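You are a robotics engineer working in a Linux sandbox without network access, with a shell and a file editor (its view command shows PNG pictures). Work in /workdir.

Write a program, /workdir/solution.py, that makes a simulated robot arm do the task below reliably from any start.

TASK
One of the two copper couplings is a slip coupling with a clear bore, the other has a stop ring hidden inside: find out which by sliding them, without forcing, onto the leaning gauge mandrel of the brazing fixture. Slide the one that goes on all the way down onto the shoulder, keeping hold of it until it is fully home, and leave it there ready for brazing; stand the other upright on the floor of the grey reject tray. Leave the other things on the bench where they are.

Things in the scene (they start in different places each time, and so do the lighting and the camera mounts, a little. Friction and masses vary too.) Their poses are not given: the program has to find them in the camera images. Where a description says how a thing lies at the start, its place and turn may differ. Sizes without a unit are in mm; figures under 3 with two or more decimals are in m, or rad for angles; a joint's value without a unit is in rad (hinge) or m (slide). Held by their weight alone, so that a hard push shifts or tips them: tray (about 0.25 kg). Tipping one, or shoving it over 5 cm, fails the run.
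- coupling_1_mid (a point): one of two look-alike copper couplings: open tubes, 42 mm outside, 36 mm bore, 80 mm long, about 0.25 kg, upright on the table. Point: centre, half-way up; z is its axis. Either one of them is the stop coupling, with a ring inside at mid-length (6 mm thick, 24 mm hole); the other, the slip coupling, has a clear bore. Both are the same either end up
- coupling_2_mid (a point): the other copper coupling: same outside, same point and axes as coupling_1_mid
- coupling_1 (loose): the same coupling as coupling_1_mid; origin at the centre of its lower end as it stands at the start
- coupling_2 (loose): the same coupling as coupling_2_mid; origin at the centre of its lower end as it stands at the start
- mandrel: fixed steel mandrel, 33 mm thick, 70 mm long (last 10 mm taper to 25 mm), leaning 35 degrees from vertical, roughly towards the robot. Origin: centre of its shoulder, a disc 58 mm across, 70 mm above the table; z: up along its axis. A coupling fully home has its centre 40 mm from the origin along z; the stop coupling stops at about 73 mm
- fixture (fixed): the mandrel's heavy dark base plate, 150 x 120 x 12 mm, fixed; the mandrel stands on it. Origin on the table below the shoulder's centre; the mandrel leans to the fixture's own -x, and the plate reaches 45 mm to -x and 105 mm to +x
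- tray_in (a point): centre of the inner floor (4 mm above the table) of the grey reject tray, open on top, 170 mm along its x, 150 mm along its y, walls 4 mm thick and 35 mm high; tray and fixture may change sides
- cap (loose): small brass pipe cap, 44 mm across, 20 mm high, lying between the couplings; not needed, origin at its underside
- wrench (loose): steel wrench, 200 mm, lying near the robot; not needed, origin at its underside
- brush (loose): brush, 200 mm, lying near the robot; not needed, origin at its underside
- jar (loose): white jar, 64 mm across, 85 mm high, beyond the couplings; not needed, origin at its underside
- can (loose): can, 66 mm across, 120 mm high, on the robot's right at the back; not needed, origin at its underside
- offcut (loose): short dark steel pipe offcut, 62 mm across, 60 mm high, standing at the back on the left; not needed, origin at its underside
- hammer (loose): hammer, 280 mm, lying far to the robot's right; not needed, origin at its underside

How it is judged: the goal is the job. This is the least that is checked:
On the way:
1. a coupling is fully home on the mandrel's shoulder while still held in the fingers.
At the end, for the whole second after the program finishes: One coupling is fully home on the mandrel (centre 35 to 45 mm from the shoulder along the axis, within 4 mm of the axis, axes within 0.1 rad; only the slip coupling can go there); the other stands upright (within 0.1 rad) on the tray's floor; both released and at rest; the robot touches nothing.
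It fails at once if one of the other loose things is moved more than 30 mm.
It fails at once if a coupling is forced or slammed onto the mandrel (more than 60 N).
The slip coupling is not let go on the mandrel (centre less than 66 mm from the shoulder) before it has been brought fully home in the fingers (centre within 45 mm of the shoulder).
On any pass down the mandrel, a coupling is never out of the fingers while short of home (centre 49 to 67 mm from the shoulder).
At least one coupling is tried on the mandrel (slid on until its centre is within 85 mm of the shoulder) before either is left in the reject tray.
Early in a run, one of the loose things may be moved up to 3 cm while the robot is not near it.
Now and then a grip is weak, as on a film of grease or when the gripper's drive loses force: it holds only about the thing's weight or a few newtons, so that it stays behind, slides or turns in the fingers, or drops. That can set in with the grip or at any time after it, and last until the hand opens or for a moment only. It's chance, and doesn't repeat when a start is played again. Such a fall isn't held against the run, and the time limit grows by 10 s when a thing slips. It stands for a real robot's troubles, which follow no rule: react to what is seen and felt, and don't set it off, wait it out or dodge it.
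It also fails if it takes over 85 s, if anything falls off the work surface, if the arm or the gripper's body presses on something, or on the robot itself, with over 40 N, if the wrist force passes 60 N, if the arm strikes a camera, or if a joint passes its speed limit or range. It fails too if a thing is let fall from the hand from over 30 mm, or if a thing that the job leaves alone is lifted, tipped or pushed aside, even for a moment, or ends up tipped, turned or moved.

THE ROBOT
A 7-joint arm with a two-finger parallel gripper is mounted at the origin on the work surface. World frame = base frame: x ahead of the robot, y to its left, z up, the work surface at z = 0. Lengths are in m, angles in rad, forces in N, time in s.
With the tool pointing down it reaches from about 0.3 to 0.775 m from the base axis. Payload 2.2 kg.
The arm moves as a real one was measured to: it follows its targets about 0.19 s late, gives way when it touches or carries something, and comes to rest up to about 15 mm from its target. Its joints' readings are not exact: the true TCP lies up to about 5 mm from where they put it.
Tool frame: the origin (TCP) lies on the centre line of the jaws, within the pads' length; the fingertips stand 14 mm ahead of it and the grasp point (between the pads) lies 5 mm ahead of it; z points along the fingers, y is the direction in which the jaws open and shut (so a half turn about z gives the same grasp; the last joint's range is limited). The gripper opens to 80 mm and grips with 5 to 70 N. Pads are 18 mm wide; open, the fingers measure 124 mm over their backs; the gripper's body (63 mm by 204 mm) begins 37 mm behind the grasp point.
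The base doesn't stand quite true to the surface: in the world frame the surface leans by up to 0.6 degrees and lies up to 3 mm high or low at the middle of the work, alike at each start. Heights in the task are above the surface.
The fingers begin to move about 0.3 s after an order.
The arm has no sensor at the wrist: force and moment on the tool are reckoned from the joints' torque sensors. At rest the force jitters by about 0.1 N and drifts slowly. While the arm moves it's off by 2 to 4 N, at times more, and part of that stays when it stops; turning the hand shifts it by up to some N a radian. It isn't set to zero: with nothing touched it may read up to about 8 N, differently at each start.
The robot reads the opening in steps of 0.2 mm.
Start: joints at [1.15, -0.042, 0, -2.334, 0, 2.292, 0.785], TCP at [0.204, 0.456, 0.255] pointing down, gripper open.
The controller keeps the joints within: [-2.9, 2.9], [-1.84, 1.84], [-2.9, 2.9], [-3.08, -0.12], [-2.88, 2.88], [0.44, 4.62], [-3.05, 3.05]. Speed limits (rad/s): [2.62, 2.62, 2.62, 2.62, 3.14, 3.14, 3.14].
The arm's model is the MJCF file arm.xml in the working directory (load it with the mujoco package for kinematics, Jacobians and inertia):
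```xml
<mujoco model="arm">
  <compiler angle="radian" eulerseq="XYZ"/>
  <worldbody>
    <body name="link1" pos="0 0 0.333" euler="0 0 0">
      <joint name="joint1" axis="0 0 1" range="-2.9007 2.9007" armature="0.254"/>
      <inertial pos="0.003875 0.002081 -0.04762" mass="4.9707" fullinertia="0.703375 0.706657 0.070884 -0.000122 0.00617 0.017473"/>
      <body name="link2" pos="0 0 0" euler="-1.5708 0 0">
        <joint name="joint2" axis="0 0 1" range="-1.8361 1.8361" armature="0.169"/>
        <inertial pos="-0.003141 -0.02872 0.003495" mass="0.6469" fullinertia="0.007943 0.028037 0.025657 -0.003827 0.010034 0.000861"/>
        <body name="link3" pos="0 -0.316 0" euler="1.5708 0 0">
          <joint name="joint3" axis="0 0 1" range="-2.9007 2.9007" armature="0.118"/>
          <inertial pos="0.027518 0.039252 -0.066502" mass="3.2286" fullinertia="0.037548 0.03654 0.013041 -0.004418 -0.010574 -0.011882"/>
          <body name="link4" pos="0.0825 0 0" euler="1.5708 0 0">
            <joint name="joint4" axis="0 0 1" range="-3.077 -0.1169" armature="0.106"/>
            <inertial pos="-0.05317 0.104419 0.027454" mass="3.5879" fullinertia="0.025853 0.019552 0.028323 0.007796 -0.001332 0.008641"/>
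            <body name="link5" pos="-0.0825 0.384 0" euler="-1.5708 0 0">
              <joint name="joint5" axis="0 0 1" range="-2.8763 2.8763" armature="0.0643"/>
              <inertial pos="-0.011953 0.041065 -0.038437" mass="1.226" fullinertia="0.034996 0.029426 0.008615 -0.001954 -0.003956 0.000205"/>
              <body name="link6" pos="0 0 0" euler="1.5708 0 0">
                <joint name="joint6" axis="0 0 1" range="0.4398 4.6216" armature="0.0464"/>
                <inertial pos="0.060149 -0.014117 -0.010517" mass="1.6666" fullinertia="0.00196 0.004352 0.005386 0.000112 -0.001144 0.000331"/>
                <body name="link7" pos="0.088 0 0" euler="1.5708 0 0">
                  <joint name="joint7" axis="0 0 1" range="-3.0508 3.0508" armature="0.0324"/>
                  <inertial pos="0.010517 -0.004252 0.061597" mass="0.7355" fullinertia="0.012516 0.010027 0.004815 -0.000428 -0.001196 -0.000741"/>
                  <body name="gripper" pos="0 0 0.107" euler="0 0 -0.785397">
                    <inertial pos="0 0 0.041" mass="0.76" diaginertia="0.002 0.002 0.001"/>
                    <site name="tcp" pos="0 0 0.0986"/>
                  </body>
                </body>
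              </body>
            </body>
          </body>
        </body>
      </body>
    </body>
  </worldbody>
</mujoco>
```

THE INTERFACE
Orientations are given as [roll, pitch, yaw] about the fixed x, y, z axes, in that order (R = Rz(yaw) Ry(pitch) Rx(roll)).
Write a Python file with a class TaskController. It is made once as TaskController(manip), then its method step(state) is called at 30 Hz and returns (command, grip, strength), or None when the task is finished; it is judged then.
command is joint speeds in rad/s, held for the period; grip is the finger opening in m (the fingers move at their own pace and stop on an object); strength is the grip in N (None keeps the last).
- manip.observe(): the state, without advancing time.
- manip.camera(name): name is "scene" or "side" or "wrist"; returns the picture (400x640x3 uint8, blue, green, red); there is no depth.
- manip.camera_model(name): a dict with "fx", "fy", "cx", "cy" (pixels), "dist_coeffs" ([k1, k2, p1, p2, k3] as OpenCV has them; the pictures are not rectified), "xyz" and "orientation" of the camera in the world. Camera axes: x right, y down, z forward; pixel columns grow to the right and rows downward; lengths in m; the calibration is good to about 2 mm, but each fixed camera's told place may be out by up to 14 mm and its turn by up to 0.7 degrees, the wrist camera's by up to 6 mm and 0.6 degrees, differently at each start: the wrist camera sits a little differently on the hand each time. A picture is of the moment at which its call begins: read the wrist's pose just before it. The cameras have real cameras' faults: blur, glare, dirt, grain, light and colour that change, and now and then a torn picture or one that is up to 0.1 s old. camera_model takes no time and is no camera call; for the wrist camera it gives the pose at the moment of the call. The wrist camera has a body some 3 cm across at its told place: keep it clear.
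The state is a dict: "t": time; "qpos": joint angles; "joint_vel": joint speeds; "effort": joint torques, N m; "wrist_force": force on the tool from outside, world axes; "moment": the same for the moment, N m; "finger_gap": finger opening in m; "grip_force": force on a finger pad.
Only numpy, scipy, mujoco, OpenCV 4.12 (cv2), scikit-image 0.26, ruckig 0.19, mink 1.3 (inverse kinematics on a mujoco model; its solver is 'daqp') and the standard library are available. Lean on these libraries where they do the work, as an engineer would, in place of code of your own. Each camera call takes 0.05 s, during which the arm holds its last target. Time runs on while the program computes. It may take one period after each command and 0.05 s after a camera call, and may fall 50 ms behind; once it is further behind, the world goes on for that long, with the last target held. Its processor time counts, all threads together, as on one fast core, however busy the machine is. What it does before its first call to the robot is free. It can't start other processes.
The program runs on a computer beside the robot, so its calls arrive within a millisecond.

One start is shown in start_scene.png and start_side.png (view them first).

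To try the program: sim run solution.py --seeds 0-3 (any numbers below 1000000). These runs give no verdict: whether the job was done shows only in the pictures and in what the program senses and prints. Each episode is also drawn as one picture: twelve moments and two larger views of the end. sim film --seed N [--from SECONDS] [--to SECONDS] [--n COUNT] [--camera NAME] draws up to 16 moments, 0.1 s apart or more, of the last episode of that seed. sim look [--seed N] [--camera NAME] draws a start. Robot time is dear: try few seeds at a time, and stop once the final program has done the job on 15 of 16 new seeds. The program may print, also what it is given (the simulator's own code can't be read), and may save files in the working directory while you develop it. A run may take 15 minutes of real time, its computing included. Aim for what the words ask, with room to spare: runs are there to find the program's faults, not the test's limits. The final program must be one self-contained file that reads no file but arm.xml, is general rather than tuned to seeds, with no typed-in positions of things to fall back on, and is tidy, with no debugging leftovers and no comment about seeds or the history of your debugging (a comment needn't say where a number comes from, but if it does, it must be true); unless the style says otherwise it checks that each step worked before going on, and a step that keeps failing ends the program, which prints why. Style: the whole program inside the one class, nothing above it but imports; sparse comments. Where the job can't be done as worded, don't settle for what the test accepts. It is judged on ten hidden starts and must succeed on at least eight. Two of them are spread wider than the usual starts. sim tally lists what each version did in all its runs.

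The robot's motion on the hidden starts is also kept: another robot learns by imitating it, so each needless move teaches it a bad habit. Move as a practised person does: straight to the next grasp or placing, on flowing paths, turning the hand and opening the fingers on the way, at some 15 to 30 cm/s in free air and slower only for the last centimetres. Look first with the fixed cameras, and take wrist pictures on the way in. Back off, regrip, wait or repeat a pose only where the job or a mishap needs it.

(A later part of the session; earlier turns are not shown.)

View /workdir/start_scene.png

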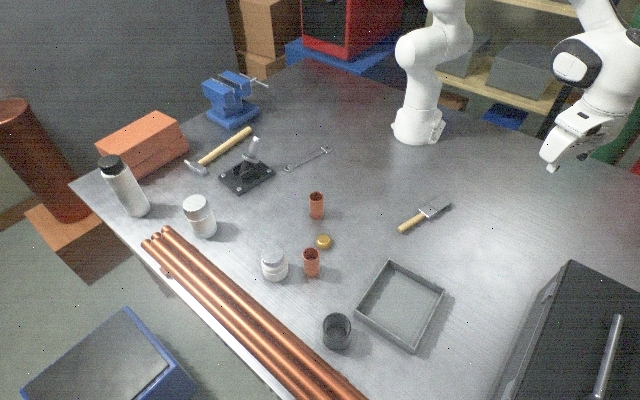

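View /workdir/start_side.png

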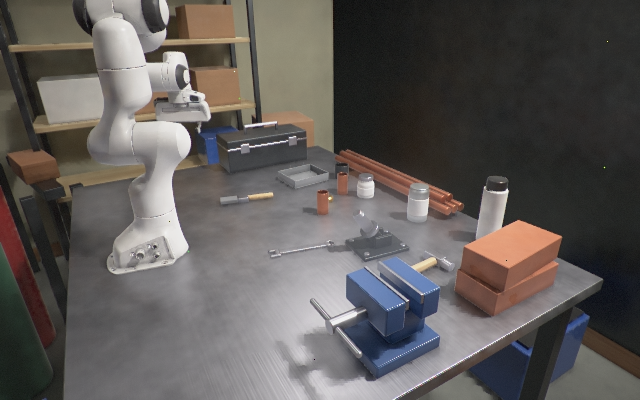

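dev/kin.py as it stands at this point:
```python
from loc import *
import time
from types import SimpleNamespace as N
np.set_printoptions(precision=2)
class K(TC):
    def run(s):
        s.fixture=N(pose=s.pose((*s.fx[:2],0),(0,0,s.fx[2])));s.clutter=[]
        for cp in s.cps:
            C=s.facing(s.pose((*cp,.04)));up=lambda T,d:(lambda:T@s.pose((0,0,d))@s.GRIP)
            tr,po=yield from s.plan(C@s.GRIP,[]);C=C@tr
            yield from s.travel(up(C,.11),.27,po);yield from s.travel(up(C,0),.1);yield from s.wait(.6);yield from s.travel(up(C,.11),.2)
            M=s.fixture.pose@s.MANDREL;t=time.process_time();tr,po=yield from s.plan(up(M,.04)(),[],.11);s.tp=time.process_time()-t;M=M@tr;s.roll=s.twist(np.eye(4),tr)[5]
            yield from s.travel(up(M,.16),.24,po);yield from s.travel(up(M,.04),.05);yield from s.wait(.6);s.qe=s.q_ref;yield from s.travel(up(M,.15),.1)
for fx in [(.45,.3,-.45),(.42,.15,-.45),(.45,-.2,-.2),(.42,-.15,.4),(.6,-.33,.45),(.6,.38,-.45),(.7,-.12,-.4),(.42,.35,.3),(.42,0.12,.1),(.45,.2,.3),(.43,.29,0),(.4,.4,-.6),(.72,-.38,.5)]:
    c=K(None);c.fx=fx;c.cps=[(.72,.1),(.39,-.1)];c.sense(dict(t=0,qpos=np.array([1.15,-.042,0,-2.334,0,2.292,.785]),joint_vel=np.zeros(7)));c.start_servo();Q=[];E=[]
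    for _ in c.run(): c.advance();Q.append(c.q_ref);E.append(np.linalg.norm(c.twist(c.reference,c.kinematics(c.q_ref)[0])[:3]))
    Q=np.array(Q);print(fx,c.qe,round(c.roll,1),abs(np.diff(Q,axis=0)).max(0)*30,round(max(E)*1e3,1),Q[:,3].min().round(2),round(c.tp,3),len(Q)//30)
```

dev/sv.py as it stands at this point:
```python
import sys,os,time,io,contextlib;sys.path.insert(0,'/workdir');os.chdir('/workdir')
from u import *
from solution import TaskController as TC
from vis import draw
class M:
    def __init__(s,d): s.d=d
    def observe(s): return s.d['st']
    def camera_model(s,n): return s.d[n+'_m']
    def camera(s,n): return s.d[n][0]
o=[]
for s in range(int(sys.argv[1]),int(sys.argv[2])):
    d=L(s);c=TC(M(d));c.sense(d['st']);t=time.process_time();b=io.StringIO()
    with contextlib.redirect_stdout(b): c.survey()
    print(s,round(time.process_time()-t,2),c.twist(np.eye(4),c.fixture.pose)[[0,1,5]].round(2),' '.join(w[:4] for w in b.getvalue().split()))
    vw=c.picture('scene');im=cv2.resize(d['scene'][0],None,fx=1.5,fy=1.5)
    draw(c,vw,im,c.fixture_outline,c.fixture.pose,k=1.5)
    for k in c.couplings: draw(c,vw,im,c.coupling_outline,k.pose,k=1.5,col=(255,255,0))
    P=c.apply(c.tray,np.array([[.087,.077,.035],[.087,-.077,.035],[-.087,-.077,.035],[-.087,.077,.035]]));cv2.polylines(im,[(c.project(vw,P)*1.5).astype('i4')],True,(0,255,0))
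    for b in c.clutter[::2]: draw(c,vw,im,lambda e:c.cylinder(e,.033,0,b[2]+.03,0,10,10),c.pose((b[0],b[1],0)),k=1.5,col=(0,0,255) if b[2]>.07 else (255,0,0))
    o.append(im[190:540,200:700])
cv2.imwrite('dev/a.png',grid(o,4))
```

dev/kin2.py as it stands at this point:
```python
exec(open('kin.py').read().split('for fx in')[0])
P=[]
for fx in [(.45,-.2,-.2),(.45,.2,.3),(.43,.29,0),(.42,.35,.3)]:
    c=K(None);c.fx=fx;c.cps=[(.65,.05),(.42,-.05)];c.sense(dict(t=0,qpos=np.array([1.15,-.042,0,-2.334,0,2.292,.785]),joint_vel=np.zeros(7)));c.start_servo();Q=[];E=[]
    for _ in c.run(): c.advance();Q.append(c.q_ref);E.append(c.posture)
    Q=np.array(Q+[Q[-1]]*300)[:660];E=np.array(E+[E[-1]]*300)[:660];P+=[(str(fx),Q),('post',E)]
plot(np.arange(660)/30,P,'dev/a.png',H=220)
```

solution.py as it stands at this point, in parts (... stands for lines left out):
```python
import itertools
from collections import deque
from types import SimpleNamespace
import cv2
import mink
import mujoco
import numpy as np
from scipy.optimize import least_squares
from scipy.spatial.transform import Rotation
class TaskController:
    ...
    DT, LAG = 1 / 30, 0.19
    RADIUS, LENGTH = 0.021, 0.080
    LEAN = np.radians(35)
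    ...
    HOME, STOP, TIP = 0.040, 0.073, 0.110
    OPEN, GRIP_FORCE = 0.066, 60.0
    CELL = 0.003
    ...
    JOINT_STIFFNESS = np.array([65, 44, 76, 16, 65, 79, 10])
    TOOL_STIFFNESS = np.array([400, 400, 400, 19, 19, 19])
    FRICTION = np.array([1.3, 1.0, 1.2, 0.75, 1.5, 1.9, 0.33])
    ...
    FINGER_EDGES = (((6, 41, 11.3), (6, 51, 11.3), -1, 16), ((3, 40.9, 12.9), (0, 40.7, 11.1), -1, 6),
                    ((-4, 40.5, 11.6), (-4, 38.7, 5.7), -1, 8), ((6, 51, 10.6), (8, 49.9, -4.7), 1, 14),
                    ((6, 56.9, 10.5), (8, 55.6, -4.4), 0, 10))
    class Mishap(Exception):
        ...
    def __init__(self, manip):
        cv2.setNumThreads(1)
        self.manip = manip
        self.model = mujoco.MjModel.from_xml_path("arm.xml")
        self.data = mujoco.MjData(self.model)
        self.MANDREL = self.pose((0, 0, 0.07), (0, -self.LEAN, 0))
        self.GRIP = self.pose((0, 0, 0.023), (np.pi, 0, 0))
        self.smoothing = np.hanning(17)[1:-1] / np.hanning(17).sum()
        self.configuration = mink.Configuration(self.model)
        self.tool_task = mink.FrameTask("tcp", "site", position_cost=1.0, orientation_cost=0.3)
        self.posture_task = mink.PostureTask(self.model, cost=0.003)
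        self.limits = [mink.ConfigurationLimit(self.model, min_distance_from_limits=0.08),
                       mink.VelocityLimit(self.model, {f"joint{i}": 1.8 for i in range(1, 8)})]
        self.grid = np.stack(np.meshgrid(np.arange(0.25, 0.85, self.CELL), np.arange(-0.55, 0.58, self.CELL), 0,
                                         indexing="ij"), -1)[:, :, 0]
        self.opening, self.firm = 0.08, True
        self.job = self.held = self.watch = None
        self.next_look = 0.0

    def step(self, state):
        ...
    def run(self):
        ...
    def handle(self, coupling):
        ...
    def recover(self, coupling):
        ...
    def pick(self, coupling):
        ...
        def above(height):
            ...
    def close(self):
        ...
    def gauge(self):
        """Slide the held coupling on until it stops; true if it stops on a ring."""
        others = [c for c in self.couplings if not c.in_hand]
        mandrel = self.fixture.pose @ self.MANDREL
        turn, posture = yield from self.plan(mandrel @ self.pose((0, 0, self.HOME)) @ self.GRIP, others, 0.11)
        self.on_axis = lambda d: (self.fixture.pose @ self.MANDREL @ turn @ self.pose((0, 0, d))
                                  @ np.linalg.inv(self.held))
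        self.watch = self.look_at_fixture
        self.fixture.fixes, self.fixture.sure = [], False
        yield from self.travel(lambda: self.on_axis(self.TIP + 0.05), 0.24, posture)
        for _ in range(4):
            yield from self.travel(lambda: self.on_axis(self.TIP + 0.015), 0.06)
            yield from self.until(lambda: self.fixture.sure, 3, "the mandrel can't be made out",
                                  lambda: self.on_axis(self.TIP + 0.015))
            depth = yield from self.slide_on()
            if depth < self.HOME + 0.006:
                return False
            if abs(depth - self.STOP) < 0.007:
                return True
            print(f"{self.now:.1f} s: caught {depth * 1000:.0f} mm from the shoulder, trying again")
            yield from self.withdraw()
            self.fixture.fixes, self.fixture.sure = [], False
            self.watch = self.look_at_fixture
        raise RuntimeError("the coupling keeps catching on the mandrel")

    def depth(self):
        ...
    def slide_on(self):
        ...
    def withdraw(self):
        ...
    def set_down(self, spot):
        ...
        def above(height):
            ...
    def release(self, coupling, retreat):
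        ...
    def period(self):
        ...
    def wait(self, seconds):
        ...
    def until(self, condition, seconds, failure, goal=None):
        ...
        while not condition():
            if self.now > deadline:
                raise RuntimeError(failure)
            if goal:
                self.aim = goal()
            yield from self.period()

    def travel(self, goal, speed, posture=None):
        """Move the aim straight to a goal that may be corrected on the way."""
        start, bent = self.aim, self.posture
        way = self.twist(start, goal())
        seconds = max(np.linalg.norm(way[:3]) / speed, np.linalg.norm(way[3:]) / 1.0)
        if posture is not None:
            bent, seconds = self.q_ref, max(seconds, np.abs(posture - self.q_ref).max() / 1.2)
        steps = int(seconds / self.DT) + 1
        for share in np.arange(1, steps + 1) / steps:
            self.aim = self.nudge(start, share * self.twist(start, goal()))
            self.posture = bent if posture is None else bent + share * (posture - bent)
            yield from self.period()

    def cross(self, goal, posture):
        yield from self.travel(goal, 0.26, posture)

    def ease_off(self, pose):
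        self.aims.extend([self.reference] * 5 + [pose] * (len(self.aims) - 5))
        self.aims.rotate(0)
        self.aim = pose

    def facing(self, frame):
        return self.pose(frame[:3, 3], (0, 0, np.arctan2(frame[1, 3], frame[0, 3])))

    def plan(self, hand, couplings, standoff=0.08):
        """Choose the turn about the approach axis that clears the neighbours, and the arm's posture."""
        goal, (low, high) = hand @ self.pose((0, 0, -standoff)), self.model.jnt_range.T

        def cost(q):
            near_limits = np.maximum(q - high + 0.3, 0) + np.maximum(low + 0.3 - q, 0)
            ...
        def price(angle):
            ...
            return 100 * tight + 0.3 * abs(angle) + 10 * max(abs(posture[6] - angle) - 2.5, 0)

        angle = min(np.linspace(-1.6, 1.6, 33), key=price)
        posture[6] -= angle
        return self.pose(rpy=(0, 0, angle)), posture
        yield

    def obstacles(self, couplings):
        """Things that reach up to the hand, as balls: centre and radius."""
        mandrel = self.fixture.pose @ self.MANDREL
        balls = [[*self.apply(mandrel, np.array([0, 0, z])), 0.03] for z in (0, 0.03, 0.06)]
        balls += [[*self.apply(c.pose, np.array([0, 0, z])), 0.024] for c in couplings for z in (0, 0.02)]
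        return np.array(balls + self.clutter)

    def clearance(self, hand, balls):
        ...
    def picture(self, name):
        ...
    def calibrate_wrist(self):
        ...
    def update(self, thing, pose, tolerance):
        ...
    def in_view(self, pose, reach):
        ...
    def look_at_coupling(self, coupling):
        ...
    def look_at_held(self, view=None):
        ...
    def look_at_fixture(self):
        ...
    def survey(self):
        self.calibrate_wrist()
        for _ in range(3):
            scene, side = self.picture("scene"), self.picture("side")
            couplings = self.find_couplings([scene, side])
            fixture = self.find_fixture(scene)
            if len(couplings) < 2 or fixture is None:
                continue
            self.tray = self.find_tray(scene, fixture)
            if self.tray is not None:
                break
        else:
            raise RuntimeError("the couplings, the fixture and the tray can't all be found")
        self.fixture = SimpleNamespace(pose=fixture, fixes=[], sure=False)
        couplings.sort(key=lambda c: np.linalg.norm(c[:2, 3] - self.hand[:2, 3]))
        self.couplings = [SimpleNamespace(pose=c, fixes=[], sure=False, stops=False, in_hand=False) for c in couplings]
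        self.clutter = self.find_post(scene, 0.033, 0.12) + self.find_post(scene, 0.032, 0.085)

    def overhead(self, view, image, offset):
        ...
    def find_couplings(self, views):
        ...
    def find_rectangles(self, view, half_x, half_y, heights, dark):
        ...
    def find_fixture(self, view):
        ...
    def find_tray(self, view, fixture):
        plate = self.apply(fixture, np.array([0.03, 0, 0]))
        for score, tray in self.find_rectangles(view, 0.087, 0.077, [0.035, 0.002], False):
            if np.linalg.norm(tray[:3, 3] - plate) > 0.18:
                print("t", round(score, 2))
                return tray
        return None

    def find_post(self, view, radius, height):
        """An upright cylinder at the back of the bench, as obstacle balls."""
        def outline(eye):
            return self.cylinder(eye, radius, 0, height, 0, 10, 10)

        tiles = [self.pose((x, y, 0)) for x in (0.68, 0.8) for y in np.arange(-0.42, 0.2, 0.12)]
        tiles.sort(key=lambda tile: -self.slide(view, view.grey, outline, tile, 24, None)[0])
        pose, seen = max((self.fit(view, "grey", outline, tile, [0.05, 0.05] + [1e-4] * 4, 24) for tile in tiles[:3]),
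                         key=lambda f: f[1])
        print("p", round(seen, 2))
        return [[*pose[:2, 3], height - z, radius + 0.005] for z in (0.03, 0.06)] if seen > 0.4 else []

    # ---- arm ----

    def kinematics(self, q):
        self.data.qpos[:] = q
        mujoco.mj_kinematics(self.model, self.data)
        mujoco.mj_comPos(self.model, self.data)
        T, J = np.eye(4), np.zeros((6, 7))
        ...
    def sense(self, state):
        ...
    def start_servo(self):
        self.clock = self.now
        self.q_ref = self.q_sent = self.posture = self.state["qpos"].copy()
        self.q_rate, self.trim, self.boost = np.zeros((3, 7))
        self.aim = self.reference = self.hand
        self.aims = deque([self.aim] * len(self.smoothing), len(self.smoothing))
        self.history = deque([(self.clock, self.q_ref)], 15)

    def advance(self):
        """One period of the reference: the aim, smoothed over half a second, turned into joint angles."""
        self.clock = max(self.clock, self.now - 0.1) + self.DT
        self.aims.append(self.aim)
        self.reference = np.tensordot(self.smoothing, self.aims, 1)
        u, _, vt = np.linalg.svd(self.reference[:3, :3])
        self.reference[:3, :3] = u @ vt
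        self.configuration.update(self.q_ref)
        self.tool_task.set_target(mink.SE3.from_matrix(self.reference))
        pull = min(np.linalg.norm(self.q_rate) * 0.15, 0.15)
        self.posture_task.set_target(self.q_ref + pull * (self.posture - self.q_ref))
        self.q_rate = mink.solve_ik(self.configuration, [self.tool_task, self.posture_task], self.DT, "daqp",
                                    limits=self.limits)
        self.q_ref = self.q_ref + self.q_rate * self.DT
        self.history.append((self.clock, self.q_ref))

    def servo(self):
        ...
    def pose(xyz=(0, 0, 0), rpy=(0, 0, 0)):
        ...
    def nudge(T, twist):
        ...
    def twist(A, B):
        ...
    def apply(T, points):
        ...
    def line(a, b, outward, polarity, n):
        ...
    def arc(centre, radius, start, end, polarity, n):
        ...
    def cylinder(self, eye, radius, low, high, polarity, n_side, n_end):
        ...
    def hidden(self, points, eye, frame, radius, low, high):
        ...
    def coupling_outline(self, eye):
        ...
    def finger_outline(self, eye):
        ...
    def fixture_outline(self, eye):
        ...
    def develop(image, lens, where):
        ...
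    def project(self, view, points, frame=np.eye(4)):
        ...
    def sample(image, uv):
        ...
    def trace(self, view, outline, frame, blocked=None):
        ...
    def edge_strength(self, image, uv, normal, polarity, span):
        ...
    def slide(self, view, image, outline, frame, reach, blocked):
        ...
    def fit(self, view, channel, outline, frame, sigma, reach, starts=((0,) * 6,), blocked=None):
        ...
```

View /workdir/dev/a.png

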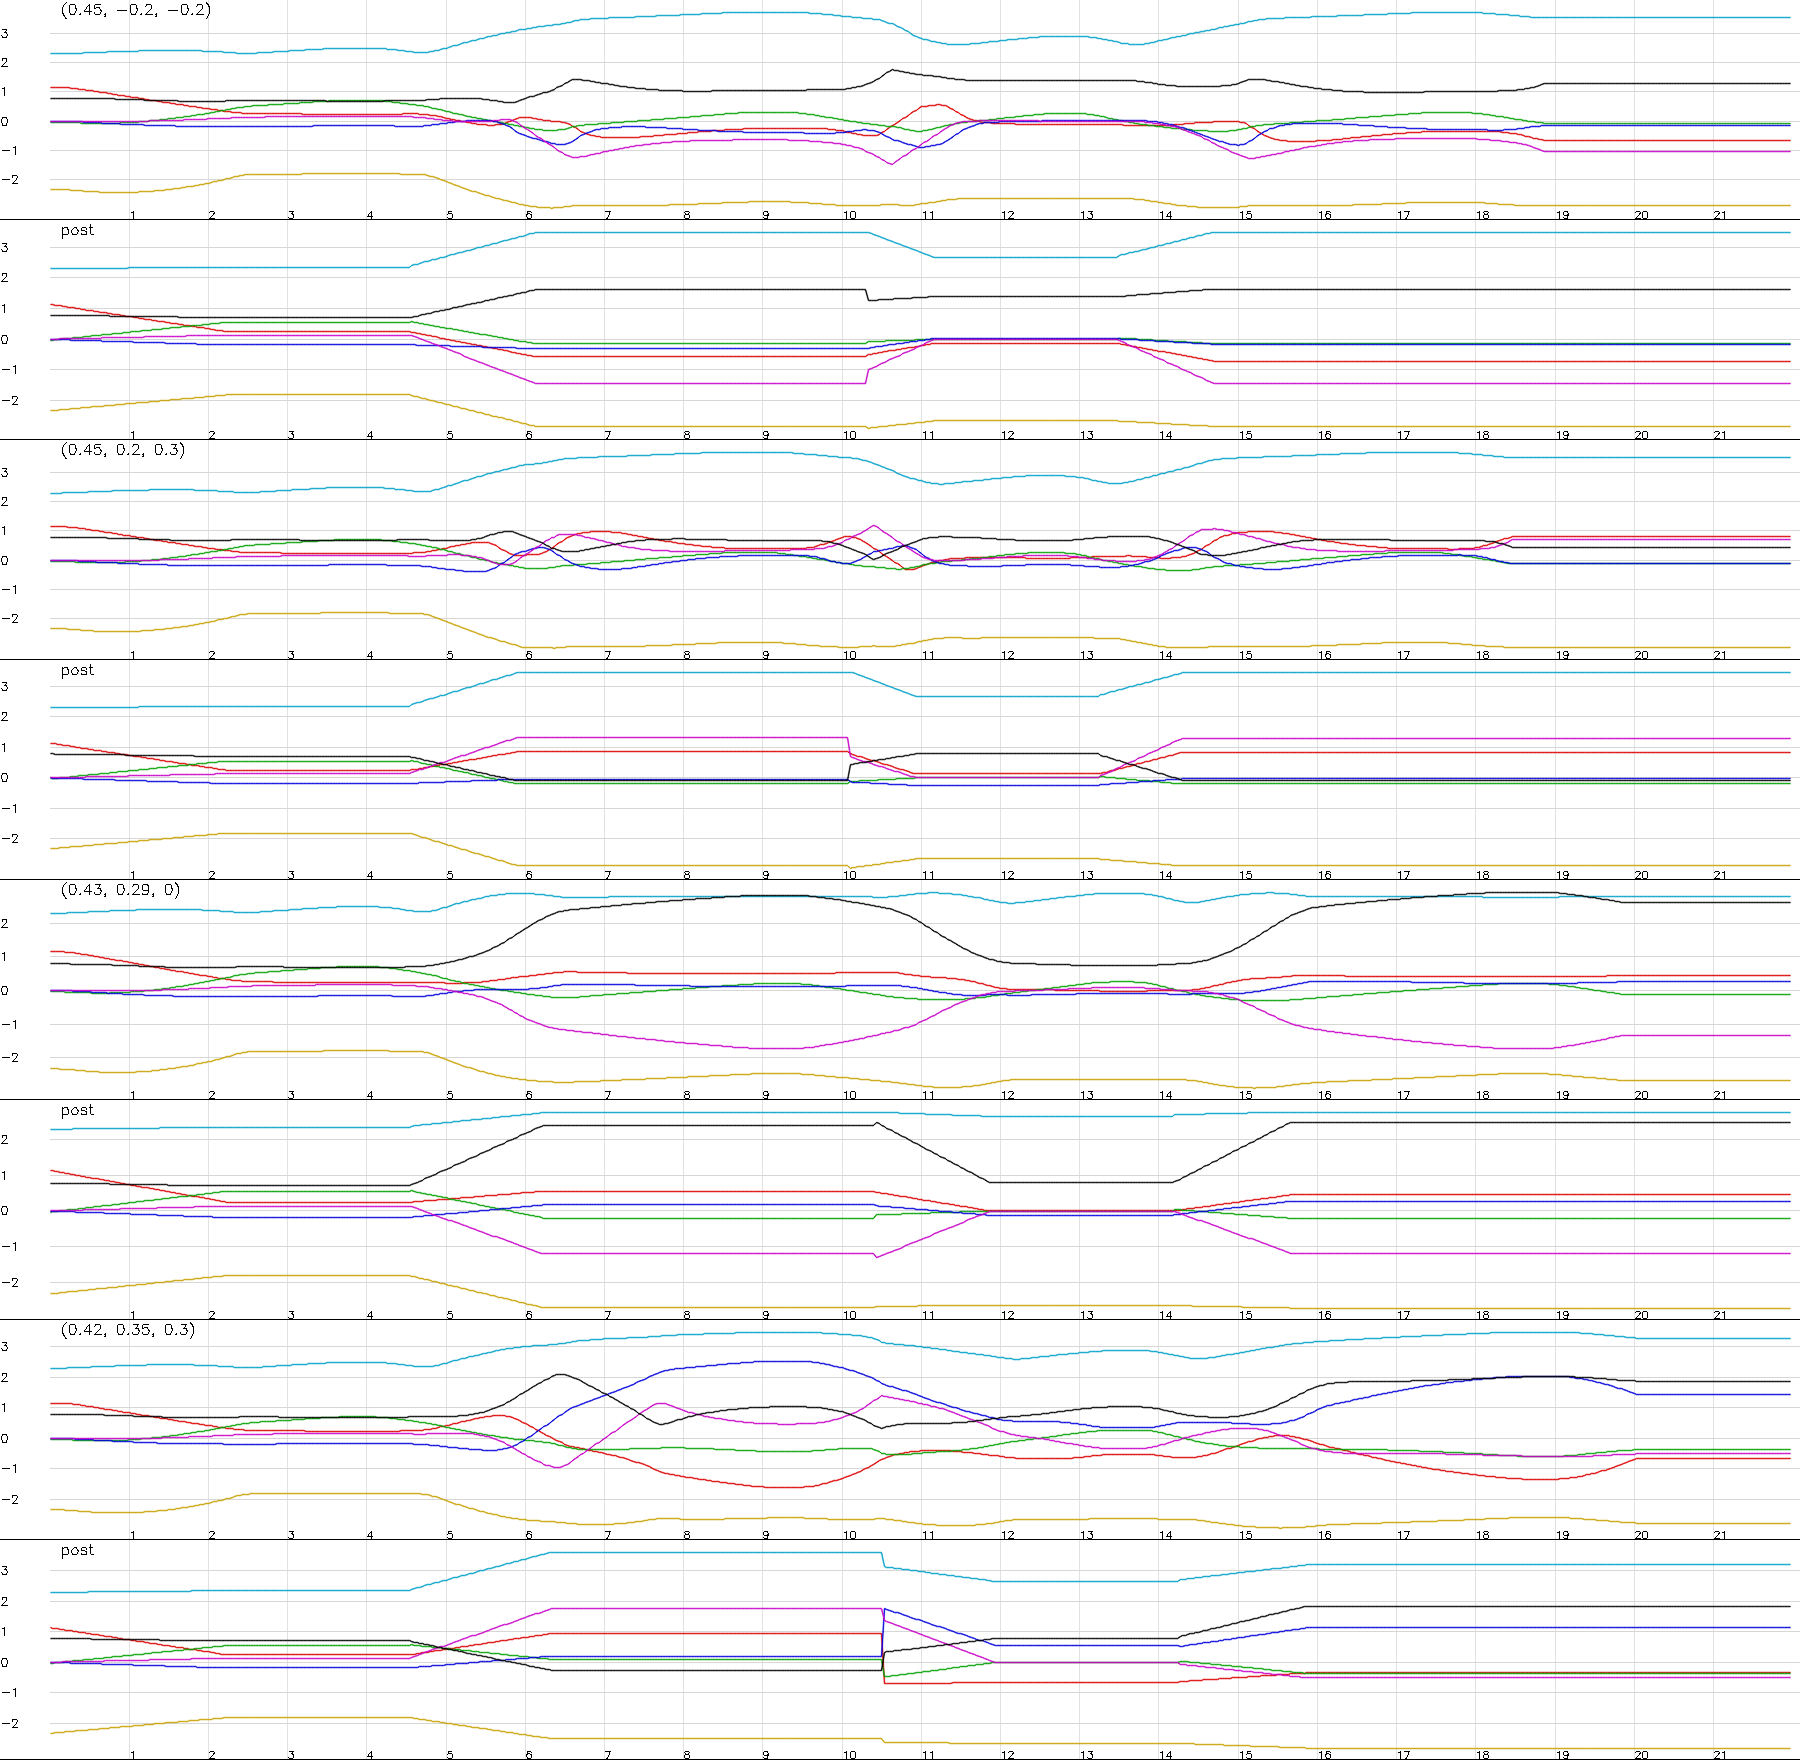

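```bash
cd /workdir; python - <<'E'
t=open('solution.py').read()
def sub(a,b,new):
    global t
    i=t.index(a);j=t.index(b,i);t=t[:i]+new+t[j:]
sub("    def travel(","    def ease_off",'''    def travel(self, goal, speed, posture=None):
        """Move the aim straight to a goal that may be corrected on the way.

        Given the arm's posture at the goal, the hand turns as the joints' shortest way there turns it.
        """
        start, q = self.aim, self.q_ref + np.cumsum(self.smoothing) @ self.bends
        way = self.twist(start, goal())
        seconds = max(np.linalg.norm(way[:3]) / speed, np.linalg.norm(way[3:]))
        if posture is not None:
            seconds = max(seconds, np.abs(posture - q).max() / 1.2)
            first, last = self.kinematics(q)[0], self.kinematics(posture)[0]
        steps = int(seconds / self.DT) + 1
        for share in np.arange(1, steps + 1) / steps:
            self.aim = self.nudge(start, share * self.twist(start, goal()))
            if posture is not None:
                self.bend = (posture - q) / steps
                straight = self.nudge(first, share * self.twist(first, last))
                swing = self.twist(straight, self.kinematics(q + share * (posture - q))[0])
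                self.aim = self.nudge(self.aim, swing * [0, 0, 0, 1, 1, 1])
            yield from self.period()

    def cross(self, goal, posture):
        yield from self.travel(goal, 0.26, posture)

''')
sub("    def plan(","    def obstacles",'''    def solve(self, goal, near, guess, weight):
        """A posture for the goal, free to turn about the tool's axis, near another and clear of the limits."""
        low, high = self.model.jnt_range.T

        def cost(q):
            crowded = np.maximum(q - high + 0.25, 0) + np.maximum(low + 0.25 - q, 0)
            return np.r_[self.twist(goal, self.kinematics(q)[0]) * [100, 100, 100, 40, 40, 2],
                         weight * (q - near), q * [0, 0, 0.6, 0, 0, 0, 0], 5 * crowded[:6]]

        result = least_squares(cost, guess, method="lm", xtol=3e-3, ftol=3e-3)
        result.x[6] -= self.twist(goal, self.kinematics(result.x)[0])[5]
        return result

    def plan(self, hand, couplings, standoff=0.11):
        """Choose the turn about the approach axis that clears the neighbours, and the posture to start in from."""
        before, routes = hand @ self.pose((0, 0, -standoff)), []
        for bend in (0, -1.2, 1.2) if hand[2, 2] > -0.99 else (0,):
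            guess = [np.arctan2(hand[1, 3], hand[0, 3]), 0.2, 0, -2.3, bend, 2.6, 0.8 - bend]
            first = self.solve(before, self.q_ref, guess, 0.4)
            routes.append((first, self.solve(hand, first.x, first.x, 1.0)))
        first, last = (r.x for r in min(routes, key=lambda route: route[0].cost + route[1].cost))
        balls = self.obstacles(couplings)

        def price(angle):
            tight = max(0.025 - self.clearance(hand @ self.pose(rpy=(0, 0, -angle)), balls), 0)
            wound = max(abs(first[6] - angle), abs(last[6] - angle), 2.6) - 2.6
            return 100 * tight + 0.3 * abs(angle) + 10 * wound

        angle = min(np.linspace(-1.6, 1.6, 33), key=price)
        first[6] -= angle
        return self.pose(rpy=(0, 0, angle)), first
        yield

''')
sub("        pull = min(","        self.q_rate = mink",'''        self.posture_task.set_target(self.q_ref + self.smoothing @ self.bends)
''')
t=t.replace("        self.aims.append(self.aim)\n","        self.aims.append(self.aim)\n        self.bends.append(self.bend)\n        self.bend = np.zeros(7)\n")
t=t.replace("self.q_ref = self.q_sent = self.posture = ","self.q_ref = self.q_sent = ").replace("self.q_rate, self.trim, self.boost = np.zeros((3, 7))","self.q_rate, self.trim, self.boost, self.bend = np.zeros((4, 7))")
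t=t.replace("        self.history = deque","        self.bends = deque([self.bend] * len(self.smoothing), len(self.smoothing))\n        self.history = deque").replace("cost=0.003","cost=0.015")
t=t.replace("self.TIP + 0.05), 0.24","self.TIP + 0.045), 0.24")
sub("    def find_post","    # ---- arm",'''    def find_clutter(self, view, fixture):
        """The can and the jar, upright cylinders at the back of the bench, as obstacle balls."""
        finds, balls = [], []
        for height, x, y in itertools.product((0.12, 0.085), (0.68, 0.78), np.arange(-0.4, 0.2, 0.08)):
            pose, seen = self.fit(view, "grey", lambda eye: self.cylinder(eye, 0.032, 0, height, 0, 10, 10),
                                  self.pose((x, y, 0)), [0.05, 0.05] + [1e-4] * 4, 15)
            if seen > 0.5 and pose[0, 3] < 0.82 and np.linalg.norm(pose[:2, 3] - fixture[:2, 3]) > 0.1:
                finds.append((seen, *pose[:2, 3], height))
        for seen, x, y, height in sorted(finds, reverse=True):
            if all(np.hypot(x - ball[0], y - ball[1]) > 0.07 for ball in balls):
                balls += [[x, y, height - z, 0.037] for z in (0.03, 0.06)]
        return balls

''')
t=t.replace("self.find_post(scene, 0.033, 0.12) + self.find_post(scene, 0.032, 0.085)","self.find_clutter(scene, fixture)")
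open('solution.py','w').write(t)
E
cd dev; sed -i 's/E.append(c.posture)/E.append(c.reference[:3,2])/;s/,(.post.,E)//' kin2.py; sed -i 's/up(M,.16)/up(M,.155)/' kin.py; OMP_NUM_THREADS=1 python kin.py;OMP_NUM_THREADS=1 python kin2.py; mv a.png b.png; OMP_NUM_THREADS=1 python sv.py 0 24 | head -3
```

View /workdir/dev/b.png

View /workdir/dev/a.png

```text
(0.45, 0.3, -0.45) [ 0.76  0.28 -0.04 -2.35 -1.18  2.54  2.6 ] 0.4 [0.5  0.69 0.38 0.92 0.77 0.62 1.11] 0.1 -2.76 0.023 20
(0.42, 0.15, -0.45) [-1.47 -0.62  2.18 -2.32  2.8   3.42 -0.72] 0.0 [1.8  1.51 1.8  1.59 1.8  1.8  1.8 ] 20.7 -2.95 0.031 20
(0.45, -0.2, -0.2) [-0.1   0.17 -0.24 -2.48  2.39  2.98 -1.7 ] 0.0 [1.8  0.8  1.8  1.26 1.8  1.   1.8 ] 3.3 -2.91 0.035 20
(0.42, -0.15, 0.4) [-1.37  0.41  0.5  -2.55 -1.72  3.54  1.23] 0.0 [1.8  0.69 1.42 1.12 1.8  1.16 1.69] 1.7 -2.98 0.025 21
(0.6, -0.33, 0.45) [-0.81  0.58  0.22 -1.91  0.89  2.6  -1.06] 0.0 [0.43 0.66 0.26 0.92 0.59 0.62 1.29] 0.1 -2.72 0.024 20
(0.6, 0.38, -0.45) [ 0.87  0.65 -0.22 -1.78 -0.8   2.53  2.59] 0.0 [0.45 0.73 0.54 0.92 1.07 0.62 1.16] 0.2 -2.72 0.028 21
(0.7, -0.12, -0.4) [ 0.19  0.62 -0.38 -2.09 -0.23  3.26  1.36] 0.0 [0.57 0.77 0.71 1.26 1.28 1.18 0.92] 0.3 -2.72 0.029 17
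(0.42, 0.35, 0.3) [ 0.42  0.26  0.23 -2.39 -1.93  2.88  2.58] 0.4 [1.8  0.76 1.5  1.32 1.8  1.05 1.8 ] 10.5 -2.99 0.027 20
(0.42, 0.12, 0.1) [ 0.48  0.06 -0.24 -2.62 -2.68  2.99  2.7 ] 0.9 [1.05 0.86 0.82 1.45 1.8  0.95 1.29] 4.9 -3.0 0.037 20
(0.45, 0.2, 0.3) [-1.17 -0.73  1.89 -2.57  2.24  2.75 -0.7 ] 0.0 [1.8  0.84 1.8  1.43 1.8  0.99 1.8 ] 7.0 -2.92 0.045 20
(0.43, 0.29, 0) [ 0.4   0.2   0.21 -2.48 -1.73  2.77  2.52] 0.5 [1.8  0.82 1.59 1.43 1.8  1.27 1.8 ] 15.4 -3.0 0.03 20
(0.4, 0.4, -0.6) [ 1.08  0.41 -0.11 -2.13 -0.84  2.33  2.52] 0.5 [0.54 0.72 0.5  0.92 1.   0.62 1.  ] 0.2 -2.76 0.024 21
(0.72, -0.38, 0.5) [-0.78  0.95  0.26 -1.29  0.53  2.42 -0.73] 0.0 [0.45 0.66 0.25 1.02 0.51 0.62 1.24] 0.2 -2.72 0.03 20
0 0.37 [ 0.52  0.15 -0.38] c 0.33 c 0.33 f 0.69 0.85 f 0.39 0.34 f 0.39 0.37 t 0.62
1 0.34 [ 0.6  -0.32  0.16] c 0.30 c 0.28 f 0.8 0.69 f 0.37 0.19 f 0.36 0.38 t 0.76
2 0.33 [ 0.46  0.26 -0.33] c 0.32 c 0.31 f 0.81 0.87 f 0.44 0.87 f 0.41 0.28 t 0.57
```

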